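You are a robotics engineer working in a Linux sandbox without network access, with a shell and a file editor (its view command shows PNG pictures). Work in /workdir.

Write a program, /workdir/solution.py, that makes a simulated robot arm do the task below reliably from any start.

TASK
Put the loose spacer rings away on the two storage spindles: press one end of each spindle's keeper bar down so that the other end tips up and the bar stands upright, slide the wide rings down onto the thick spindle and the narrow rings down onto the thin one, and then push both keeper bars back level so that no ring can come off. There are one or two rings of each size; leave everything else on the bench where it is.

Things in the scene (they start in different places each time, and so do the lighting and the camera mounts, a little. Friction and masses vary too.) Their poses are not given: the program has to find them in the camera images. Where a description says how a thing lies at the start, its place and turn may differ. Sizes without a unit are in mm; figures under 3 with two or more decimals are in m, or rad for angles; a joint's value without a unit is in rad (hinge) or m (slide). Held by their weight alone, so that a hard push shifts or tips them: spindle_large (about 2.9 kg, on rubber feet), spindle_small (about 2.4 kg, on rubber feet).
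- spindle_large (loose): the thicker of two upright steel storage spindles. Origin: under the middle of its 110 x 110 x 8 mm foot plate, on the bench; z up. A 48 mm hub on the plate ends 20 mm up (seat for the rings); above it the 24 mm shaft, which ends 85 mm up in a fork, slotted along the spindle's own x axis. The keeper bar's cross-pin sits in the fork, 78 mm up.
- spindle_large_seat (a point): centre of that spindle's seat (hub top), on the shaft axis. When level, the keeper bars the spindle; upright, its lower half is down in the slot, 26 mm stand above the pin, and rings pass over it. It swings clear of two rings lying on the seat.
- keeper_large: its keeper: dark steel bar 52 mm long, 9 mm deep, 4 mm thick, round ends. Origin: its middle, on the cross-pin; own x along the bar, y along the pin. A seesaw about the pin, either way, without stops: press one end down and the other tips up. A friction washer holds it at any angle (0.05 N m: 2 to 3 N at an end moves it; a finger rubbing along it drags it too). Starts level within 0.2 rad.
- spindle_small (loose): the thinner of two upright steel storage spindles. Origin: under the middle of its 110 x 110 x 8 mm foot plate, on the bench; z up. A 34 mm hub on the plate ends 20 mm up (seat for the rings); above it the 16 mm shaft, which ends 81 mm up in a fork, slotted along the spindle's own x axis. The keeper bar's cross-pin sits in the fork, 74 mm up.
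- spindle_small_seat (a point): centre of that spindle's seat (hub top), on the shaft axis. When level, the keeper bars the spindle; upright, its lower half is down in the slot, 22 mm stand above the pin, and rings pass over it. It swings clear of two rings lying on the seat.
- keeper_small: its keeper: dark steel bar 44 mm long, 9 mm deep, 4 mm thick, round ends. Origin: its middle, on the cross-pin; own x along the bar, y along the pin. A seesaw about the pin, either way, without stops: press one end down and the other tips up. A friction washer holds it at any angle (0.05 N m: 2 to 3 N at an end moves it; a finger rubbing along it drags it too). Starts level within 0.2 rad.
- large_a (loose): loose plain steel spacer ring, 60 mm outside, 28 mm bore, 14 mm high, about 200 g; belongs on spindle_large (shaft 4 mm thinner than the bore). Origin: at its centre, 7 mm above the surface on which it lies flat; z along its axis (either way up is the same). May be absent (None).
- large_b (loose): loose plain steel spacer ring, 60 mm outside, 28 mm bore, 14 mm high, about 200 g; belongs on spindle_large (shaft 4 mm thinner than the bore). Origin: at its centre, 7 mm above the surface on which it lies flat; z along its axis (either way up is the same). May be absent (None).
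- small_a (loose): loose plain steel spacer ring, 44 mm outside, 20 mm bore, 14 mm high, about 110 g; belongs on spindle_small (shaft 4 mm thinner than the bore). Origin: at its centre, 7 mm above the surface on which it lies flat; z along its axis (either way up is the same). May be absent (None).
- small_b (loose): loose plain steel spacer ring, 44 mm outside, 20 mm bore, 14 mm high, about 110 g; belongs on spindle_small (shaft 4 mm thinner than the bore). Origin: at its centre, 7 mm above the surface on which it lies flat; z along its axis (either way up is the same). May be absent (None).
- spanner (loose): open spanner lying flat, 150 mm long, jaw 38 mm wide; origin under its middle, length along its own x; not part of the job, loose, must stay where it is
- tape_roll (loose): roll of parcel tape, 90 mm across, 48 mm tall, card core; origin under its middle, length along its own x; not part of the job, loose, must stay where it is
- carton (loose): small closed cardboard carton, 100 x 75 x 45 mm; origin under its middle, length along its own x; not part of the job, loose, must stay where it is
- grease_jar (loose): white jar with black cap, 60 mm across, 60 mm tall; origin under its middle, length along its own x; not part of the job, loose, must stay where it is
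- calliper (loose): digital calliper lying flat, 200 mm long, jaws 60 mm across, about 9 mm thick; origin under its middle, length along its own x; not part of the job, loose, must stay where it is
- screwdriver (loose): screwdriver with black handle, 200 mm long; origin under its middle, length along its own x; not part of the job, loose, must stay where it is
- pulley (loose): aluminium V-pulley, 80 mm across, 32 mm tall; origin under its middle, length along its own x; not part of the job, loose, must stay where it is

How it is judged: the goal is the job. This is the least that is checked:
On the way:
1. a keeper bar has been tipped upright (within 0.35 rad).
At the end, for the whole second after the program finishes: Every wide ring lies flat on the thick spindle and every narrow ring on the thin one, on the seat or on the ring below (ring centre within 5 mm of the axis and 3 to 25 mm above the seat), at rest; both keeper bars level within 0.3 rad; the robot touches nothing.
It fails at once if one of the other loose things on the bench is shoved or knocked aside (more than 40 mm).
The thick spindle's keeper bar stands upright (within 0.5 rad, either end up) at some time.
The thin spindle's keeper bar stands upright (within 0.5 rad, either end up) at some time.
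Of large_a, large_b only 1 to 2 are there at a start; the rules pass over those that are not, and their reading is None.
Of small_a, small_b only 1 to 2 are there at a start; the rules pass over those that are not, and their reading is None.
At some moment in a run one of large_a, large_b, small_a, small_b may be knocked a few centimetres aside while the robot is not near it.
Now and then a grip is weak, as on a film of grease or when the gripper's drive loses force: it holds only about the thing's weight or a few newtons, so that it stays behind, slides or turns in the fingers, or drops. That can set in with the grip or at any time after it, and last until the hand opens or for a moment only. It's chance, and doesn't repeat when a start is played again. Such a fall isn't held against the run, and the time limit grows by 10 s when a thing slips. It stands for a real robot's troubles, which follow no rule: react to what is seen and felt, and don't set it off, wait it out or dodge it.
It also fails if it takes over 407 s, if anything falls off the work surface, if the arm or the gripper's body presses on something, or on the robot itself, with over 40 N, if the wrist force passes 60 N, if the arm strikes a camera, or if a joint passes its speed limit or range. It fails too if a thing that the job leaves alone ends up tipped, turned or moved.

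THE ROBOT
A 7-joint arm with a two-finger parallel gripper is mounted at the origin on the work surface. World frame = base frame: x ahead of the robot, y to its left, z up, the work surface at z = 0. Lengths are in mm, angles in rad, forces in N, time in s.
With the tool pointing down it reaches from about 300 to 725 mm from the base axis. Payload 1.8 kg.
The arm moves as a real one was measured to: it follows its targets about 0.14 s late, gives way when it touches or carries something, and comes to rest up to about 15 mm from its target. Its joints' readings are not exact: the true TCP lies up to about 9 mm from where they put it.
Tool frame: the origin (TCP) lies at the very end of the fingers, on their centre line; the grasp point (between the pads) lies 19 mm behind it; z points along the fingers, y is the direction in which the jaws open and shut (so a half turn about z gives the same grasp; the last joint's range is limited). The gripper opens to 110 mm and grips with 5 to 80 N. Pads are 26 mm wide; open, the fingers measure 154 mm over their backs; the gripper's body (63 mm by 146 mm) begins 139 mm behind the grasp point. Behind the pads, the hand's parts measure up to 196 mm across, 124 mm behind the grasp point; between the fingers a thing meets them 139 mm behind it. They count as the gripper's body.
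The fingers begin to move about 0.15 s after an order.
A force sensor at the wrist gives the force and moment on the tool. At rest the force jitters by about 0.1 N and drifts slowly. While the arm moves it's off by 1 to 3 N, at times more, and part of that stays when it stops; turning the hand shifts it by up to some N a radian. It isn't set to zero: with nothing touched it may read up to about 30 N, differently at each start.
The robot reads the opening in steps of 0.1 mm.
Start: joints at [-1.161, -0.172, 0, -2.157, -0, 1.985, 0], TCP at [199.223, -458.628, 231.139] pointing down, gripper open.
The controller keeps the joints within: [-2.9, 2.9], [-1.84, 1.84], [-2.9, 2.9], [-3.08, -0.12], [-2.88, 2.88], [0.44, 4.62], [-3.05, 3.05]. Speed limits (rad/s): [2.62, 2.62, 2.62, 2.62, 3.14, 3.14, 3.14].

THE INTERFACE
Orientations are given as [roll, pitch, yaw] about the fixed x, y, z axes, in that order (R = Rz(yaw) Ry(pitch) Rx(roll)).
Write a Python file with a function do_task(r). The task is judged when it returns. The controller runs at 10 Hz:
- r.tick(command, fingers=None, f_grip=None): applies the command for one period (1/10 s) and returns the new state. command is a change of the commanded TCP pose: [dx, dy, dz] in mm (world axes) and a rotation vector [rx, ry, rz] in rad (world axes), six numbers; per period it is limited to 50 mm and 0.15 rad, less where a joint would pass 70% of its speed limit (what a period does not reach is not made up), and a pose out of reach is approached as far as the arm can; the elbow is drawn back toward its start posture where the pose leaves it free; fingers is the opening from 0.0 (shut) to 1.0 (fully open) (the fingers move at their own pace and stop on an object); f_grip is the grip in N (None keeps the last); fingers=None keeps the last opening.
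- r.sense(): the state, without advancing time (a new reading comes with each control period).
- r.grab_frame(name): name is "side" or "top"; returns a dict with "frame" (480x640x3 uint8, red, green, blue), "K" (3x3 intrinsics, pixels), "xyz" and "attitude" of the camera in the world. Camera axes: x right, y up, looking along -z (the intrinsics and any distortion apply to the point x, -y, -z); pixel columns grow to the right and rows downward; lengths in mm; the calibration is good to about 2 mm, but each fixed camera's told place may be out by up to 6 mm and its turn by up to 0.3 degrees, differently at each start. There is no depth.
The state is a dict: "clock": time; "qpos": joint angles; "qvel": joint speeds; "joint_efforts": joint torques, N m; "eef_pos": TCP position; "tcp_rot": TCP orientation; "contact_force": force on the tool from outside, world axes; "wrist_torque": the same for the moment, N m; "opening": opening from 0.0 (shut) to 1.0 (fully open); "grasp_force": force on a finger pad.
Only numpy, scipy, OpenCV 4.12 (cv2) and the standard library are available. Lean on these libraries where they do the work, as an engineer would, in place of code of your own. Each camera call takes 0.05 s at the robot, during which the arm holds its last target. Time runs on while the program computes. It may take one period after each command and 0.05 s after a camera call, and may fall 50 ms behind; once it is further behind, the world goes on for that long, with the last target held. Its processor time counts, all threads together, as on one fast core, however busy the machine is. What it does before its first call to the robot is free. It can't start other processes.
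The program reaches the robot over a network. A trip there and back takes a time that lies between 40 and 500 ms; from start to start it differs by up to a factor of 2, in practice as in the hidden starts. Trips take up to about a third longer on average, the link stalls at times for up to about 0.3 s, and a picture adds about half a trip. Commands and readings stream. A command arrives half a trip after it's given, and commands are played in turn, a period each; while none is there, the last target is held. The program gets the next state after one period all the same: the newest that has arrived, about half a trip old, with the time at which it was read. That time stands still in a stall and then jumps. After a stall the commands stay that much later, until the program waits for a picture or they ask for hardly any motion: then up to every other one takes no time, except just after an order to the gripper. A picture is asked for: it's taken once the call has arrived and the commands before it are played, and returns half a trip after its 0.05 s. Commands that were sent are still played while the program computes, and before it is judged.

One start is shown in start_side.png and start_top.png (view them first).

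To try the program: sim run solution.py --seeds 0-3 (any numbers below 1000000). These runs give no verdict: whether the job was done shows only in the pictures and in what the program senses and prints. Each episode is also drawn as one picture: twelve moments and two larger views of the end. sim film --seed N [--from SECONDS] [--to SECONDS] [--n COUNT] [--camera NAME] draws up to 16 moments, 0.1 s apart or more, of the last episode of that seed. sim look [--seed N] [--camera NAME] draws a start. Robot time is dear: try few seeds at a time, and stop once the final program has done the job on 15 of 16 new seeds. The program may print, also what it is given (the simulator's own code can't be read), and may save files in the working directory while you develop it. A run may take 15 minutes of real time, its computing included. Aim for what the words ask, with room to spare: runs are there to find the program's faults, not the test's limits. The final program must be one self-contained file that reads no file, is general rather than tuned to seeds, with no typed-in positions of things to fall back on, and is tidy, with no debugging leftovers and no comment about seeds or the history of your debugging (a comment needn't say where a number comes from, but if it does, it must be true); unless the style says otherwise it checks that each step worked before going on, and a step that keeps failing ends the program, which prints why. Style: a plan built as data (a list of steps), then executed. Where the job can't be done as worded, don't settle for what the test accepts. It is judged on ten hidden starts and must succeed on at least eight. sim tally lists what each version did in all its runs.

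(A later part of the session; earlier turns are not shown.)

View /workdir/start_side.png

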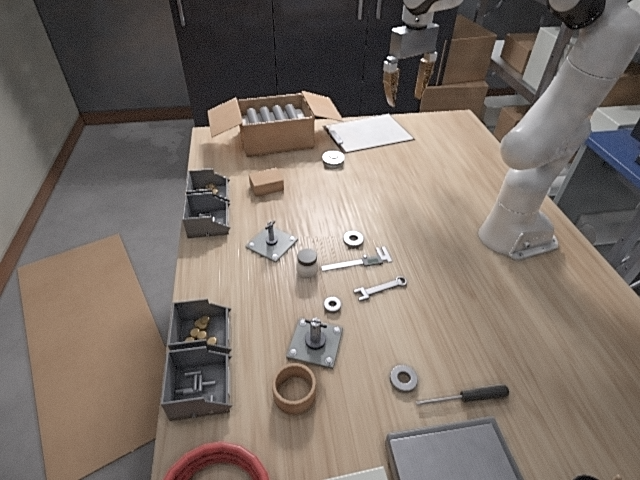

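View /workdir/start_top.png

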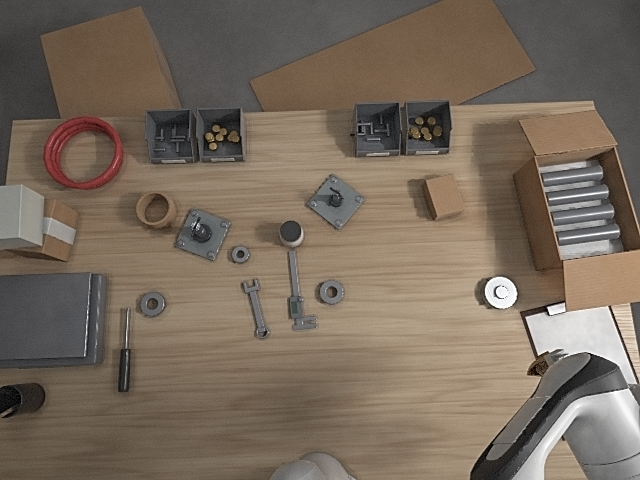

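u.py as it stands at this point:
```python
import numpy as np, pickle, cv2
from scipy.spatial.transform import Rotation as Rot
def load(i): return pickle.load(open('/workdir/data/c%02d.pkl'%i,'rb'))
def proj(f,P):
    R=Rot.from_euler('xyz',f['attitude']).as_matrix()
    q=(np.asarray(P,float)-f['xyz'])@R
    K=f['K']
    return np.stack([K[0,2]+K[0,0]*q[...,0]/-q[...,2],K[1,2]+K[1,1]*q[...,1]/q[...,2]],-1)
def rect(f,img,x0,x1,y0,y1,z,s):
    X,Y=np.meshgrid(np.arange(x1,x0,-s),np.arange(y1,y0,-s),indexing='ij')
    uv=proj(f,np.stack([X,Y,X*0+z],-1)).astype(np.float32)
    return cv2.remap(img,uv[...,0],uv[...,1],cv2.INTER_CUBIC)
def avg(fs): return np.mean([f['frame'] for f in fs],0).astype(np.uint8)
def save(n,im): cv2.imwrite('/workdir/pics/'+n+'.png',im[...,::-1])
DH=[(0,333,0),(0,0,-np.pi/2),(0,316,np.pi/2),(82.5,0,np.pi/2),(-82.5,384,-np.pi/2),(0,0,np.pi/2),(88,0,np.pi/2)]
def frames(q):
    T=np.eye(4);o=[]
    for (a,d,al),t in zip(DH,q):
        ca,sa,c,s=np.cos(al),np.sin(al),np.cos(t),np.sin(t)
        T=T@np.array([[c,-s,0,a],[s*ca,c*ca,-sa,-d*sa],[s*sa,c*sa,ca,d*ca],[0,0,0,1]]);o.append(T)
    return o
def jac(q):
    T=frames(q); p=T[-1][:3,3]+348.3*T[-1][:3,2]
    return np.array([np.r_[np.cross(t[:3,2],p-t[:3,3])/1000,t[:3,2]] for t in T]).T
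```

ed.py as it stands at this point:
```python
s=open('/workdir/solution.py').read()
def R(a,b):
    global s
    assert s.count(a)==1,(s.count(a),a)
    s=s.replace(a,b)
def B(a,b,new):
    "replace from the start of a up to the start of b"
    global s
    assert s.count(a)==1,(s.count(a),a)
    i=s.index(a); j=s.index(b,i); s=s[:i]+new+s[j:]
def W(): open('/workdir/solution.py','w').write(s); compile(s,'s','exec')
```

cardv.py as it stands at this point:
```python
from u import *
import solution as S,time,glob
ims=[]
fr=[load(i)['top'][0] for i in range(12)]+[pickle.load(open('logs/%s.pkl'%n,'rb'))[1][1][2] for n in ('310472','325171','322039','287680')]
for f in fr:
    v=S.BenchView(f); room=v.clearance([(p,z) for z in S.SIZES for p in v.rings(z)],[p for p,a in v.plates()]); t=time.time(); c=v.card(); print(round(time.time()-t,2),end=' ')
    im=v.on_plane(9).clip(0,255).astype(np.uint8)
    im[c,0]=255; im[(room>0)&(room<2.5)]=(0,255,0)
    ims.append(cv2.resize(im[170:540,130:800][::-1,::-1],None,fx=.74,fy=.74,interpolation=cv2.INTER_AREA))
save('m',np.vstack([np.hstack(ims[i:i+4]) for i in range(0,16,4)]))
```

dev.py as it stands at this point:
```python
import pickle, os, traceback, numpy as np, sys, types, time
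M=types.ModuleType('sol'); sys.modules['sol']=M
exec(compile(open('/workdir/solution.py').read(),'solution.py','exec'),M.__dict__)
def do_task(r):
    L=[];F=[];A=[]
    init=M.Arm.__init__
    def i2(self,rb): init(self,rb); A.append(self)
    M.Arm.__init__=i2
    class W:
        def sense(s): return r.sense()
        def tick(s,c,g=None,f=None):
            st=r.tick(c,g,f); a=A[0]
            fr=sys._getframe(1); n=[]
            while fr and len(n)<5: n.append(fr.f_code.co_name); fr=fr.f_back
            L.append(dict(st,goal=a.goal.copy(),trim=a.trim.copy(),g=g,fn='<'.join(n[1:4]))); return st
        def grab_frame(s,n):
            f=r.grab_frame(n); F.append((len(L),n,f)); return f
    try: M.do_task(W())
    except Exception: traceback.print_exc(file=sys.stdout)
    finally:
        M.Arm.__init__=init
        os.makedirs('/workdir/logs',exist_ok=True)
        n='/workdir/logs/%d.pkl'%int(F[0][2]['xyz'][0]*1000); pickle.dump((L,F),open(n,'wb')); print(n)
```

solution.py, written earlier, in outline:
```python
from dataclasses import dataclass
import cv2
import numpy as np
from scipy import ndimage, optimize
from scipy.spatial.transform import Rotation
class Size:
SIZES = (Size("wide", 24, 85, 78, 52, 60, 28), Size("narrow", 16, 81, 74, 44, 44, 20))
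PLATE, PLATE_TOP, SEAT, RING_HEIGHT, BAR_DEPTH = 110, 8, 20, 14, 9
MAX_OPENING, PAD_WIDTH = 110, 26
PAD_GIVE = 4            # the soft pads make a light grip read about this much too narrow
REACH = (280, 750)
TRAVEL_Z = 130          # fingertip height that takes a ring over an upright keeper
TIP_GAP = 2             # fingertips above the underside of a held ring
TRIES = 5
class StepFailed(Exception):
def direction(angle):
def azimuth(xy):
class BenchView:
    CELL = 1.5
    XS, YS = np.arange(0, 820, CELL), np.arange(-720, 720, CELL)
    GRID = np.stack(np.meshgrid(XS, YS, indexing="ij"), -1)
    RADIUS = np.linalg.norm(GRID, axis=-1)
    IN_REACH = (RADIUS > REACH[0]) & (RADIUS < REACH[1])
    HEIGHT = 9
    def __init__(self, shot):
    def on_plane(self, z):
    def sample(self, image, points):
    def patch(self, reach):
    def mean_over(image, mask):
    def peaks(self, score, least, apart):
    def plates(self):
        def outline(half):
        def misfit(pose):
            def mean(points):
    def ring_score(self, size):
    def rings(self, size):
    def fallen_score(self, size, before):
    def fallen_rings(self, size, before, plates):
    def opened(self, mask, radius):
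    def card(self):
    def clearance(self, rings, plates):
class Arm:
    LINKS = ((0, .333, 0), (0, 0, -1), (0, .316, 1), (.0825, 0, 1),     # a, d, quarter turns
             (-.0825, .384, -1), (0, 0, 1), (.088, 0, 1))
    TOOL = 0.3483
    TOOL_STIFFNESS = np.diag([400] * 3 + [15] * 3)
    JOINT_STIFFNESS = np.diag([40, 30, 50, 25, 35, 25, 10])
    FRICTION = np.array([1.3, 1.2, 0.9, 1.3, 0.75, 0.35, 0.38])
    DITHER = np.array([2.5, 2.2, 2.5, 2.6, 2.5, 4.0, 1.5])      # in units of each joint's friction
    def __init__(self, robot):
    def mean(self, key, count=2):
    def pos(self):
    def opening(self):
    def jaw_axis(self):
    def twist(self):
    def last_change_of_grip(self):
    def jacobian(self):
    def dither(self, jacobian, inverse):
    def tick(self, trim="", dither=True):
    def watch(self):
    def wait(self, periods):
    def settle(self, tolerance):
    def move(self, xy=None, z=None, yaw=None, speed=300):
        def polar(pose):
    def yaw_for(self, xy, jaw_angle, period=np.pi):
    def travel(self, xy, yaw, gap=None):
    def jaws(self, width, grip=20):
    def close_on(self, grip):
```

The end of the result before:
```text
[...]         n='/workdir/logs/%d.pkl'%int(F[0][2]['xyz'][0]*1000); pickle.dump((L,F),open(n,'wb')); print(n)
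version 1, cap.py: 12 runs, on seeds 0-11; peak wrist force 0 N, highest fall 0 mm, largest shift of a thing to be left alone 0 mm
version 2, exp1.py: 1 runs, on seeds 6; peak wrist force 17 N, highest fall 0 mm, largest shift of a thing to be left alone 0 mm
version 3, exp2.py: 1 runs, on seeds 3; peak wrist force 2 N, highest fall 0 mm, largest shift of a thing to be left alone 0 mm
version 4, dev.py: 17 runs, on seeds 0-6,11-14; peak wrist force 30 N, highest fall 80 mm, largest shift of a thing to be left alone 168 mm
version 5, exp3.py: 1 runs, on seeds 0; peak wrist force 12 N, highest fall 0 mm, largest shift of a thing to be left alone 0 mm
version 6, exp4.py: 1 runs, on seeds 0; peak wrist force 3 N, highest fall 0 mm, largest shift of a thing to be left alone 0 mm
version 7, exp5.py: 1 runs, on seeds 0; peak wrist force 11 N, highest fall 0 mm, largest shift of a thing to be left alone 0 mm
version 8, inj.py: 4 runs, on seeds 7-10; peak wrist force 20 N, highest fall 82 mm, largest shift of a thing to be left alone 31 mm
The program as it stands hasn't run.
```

```bash
cd /workdir && cat > t.py <<'E'
from u import *
import solution as S
from scipy import ndimage
f=load(7)['top'][0]
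v=S.BenchView(f)
warm = cv2.GaussianBlur(-v.tint, (0, 0), 2)
along_grain = np.ones((1, int(200 / v.CELL)), np.uint8)
grain = np.clip(cv2.morphologyEx(warm, cv2.MORPH_OPEN, along_grain), 0, 0.07)
im=v.on_plane(9).clip(0,255).astype(np.uint8)
w=np.dstack([np.clip((warm-grain)*400+60,0,255)]*3).astype(np.uint8)
m=w.copy(); m[warm-grain>0.11]=(200,0,0); m[warm>0.3]=(255,255,0)
save('m',np.vstack([x[170:540,130:800][::-1,::-1] for x in (im,w,m)]))
E
python3 t.py
```

View /workdir/pics/m.png

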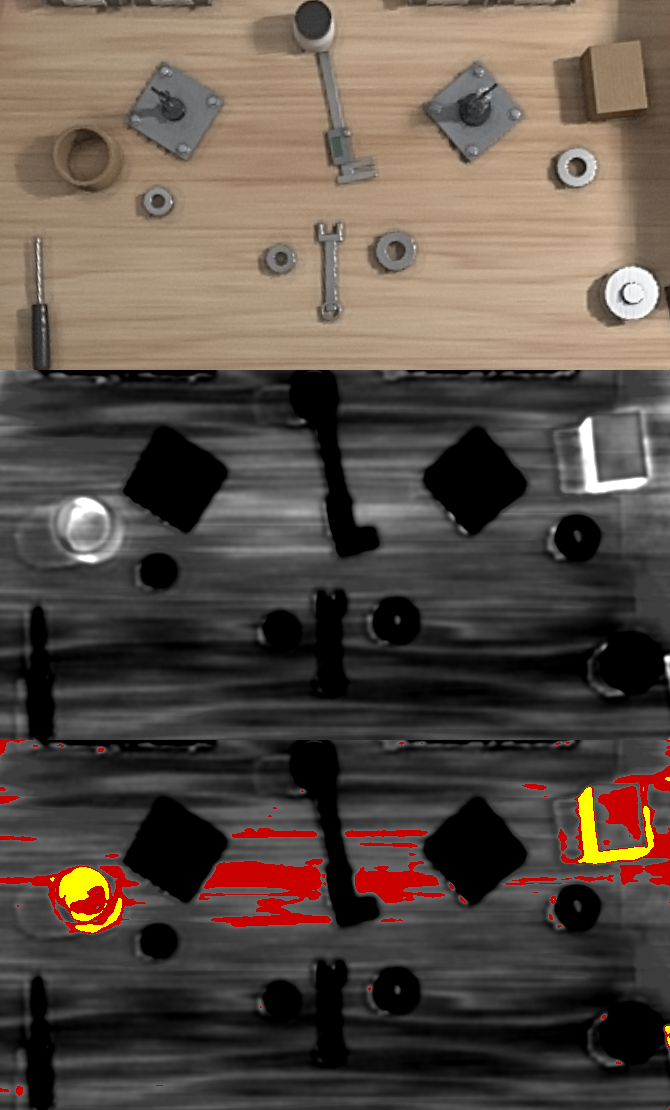

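```bash
cd /workdir && cat > t.py <<'E'
from ed import *
import ed
R("""        return ndimage.binary_dilation(blobs & (warm > 0.3), iterations=int(100 / self.CELL), mask=blobs)
""","""        sides = self.opened(warm > 0.3, 4)          # shaded card is the warmest by far
        mask = ndimage.binary_propagation(blobs & (warm > 0.3), mask=blobs).astype(np.uint8)
        for contour in cv2.findContours(sides.astype(np.uint8), cv2.RETR_EXTERNAL,
                                        cv2.CHAIN_APPROX_SIMPLE)[0]:
            if cv2.contourArea(contour) * self.CELL ** 2 > 600:
                cv2.fillConvexPoly(mask, cv2.convexHull(contour), 1)
        return mask > 0
""")
W()
E
python3 t.py && python3 cardv.py
```

View /workdir/pics/m.png

```text
0.05 0.05 0.06 0.04 0.04 0.05 0.04 0.03 0.03 0.04 0.05 0.04 0.05 0.04 0.05 0.03
```

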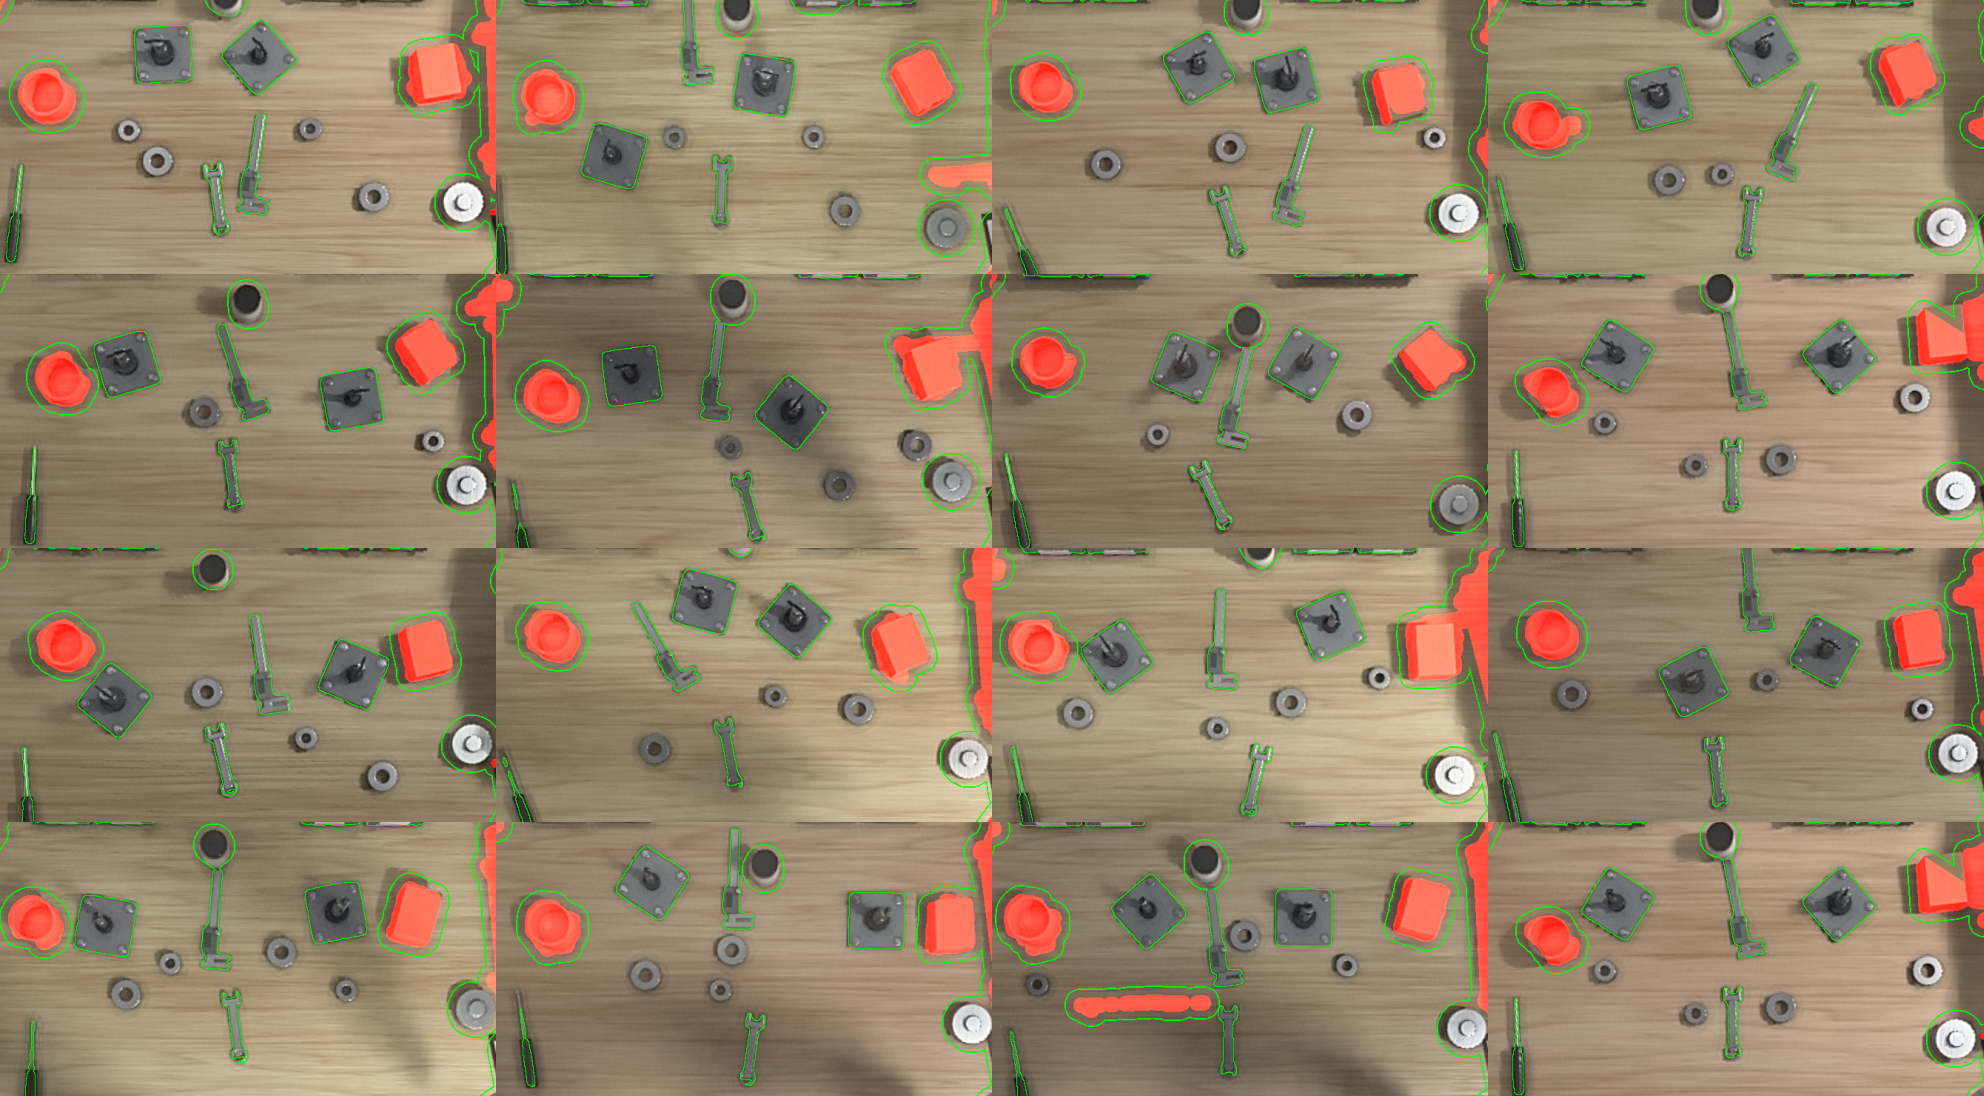

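```bash
cd /workdir && cat > t.py <<'E'
from ed import *
R("""            if cv2.contourArea(contour) * self.CELL ** 2 > 600:
                cv2.fillConvexPoly(mask, cv2.convexHull(contour), 1)
""","""            hull = cv2.convexHull(contour)
            if 900 < cv2.contourArea(hull) * self.CELL ** 2 < 14000:        # carton-sized at most
                cv2.fillConvexPoly(mask, hull, 1)
""")
W()
E
python3 t.py && python3 cardv.py; time sim run dev.py --seeds 15-17
```

View /workdir/pics/m.png

```text
0.04 0.04 0.04 0.04 0.04 0.03 0.03 0.03 0.03 0.03 0.04 0.04 0.04 0.04 0.04 0.04 seed 15: ran (246.58 s, 3.11 s of it while the program computed)
  peaks (forces smoothed over 0.04 s; joint_speed as a share of its limit): {'wrist_N': 14.38, 'joint_speed': 0.34}
  printed:
      0.0 s  survey the bench: done
     16.1 s  gauge spindle 1: done
     22.0 s  find the height of spindle 1: done
     37.1 s  raise keeper 1: done
     52.0 s  gauge spindle 2: done
     59.8 s  find the height of spindle 2: done
     74.7 s  raise keeper 2: done
    107.9 s  store wide ring 1: done
    151.6 s  store wide ring 2: done
    193.6 s  store narrow ring 1: done
    198.1 s  check the bench: done
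    218.8 s  level keeper 1: done
    240.0 s  level keeper 2: done
    244.8 s  withdraw: done
    /workdir/logs/298302.pkl
seed 16: ran (184.07 s, 2.83 s of it while the program computed)
  peaks (forces smoothed over 0.04 s; joint_speed as a share of its limit): {'wrist_N': 14.55, 'joint_speed': 0.36}
  printed:
      0.0 s  survey the bench: done
     13.1 s  gauge spindle 1: done
     20.4 s  find the height of spindle 1: done
     33.5 s  raise keeper 1: done
     47.4 s  gauge spindle 2: done
     56.6 s  find the height of spindle 2: done
     70.6 s  raise keeper 2: done
    103.4 s  store wide ring 1: done
    135.9 s  store narrow ring 1: done
    140.3 s  check the bench: done
    159.1 s  level keeper 1: done
    177.9 s  level keeper 2: done
    182.5 s  withdraw: done
    /workdir/logs/301794.pkl
seed 17: ran (253.52 s, 3.5 s of it while the program computed)
  peaks (forces smoothed over 0.04 s; joint_speed as a share of its limit): {'wrist_N': 15.5, 'joint_speed': 0.36}
  printed:
      0.0 s  survey the bench: done
     15.0 s  gauge spindle 1: done
     20.3 s  find the height of spindle 1: done
     34.2 s  raise keeper 1: done
     49.5 s  gauge spindle 2: done
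     58.9 s  find the height of spindle 2: done
     74.0 s  raise keeper 2: done
     91.8 s  store wide ring 1: the ring slipped out of the fingers
    128.0 s  store wide ring 1: done
    163.7 s  store narrow ring 1: done
    198.1 s  store narrow ring 2: done
    202.1 s  check the bench: done
    224.7 s  level keeper 1: done
    246.7 s  level keeper 2: done
    251.7 s  withdraw: done
    /workdir/logs/328896.pkl
seed 15 drawn, picture: /workdir/pics/film_41_15.png
seed 16 drawn, picture: /workdir/pics/film_41_16.png
seed 17 drawn, picture: /workdir/pics/film_41_17.png
3 run

real	7m12.297s
user	0m0.033s
sys	0m0.009s
```

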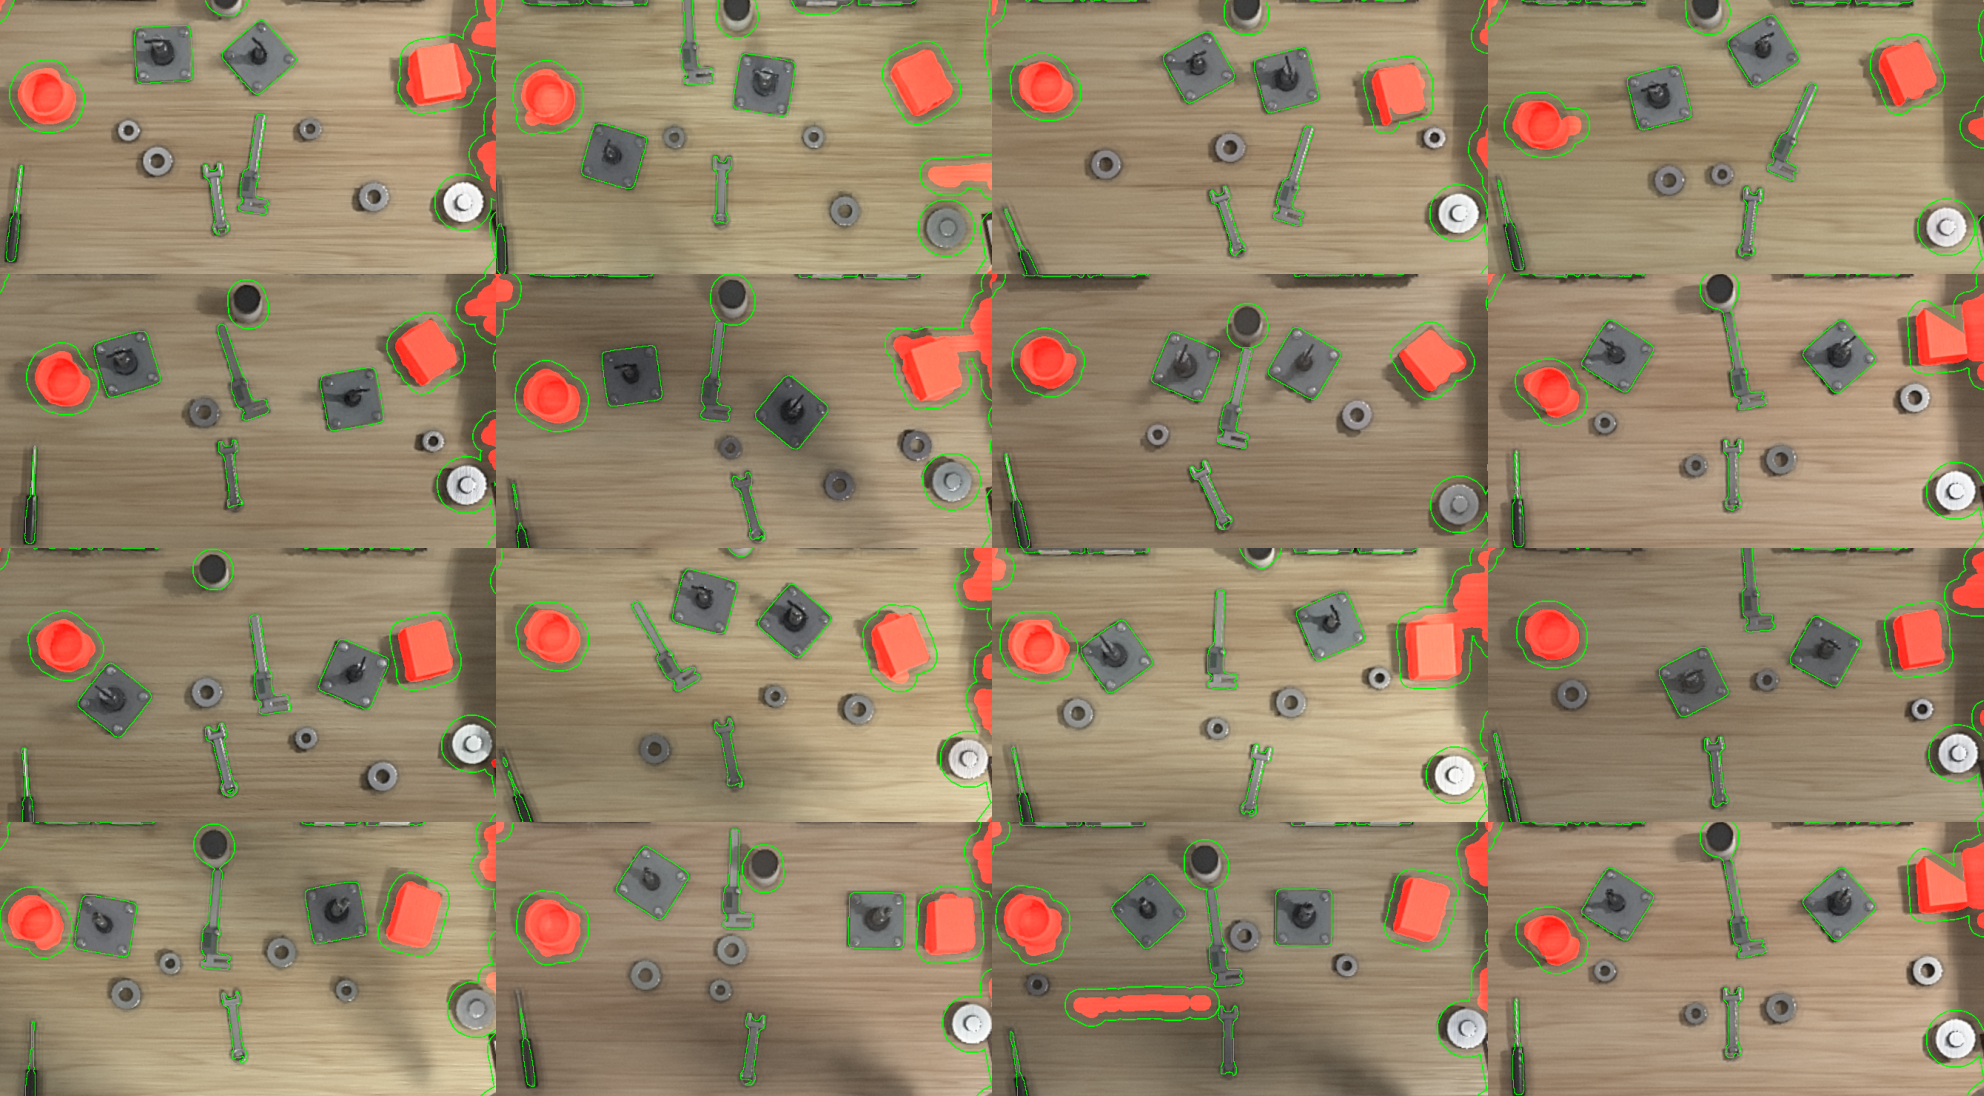

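View /workdir/pics/film_41_15.png

```bash
cd /workdir && sim tally | tail -7; python3 -c "
import cv2;print(cv2.imread('pics/film_41_15.png').shape)"
```

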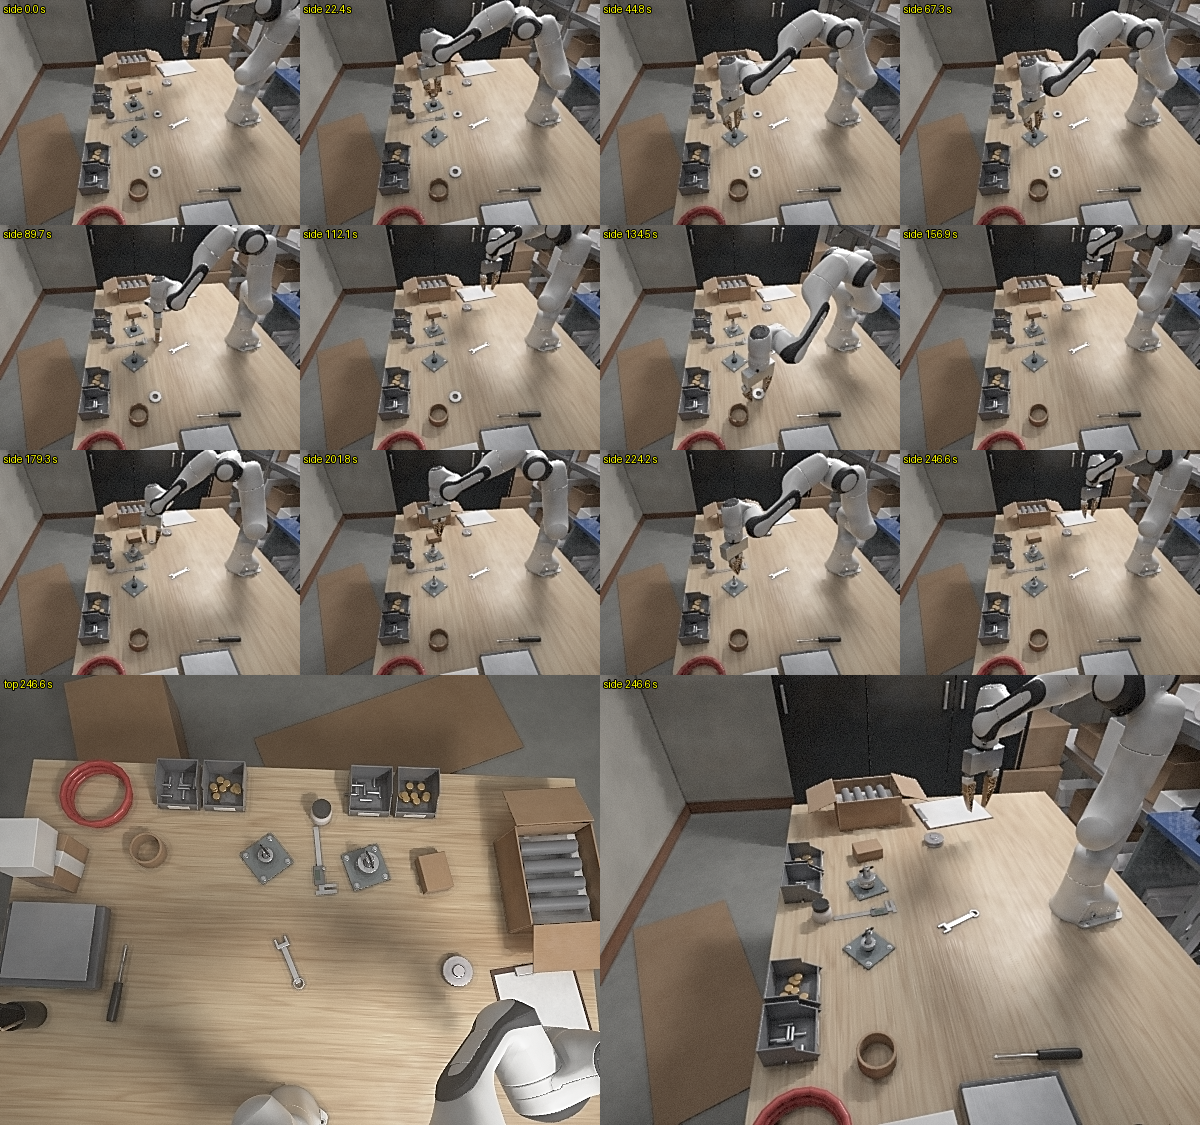

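```text
version 3, exp2.py: 1 runs, on seeds 3; peak wrist force 2 N, highest fall 0 mm, largest shift of a thing to be left alone 0 mm
version 4, dev.py: 20 runs, on seeds 0-6,11-17; peak wrist force 30 N, highest fall 80 mm, largest shift of a thing to be left alone 168 mm
version 5, exp3.py: 1 runs, on seeds 0; peak wrist force 12 N, highest fall 0 mm, largest shift of a thing to be left alone 0 mm
version 6, exp4.py: 1 runs, on seeds 0; peak wrist force 3 N, highest fall 0 mm, largest shift of a thing to be left alone 0 mm
version 7, exp5.py: 1 runs, on seeds 0; peak wrist force 11 N, highest fall 0 mm, largest shift of a thing to be left alone 0 mm
version 8, inj.py: 4 runs, on seeds 7-10; peak wrist force 20 N, highest fall 82 mm, largest shift of a thing to be left alone 31 mm
The program as it stands hasn't run.
(1125, 1200, 3)
```

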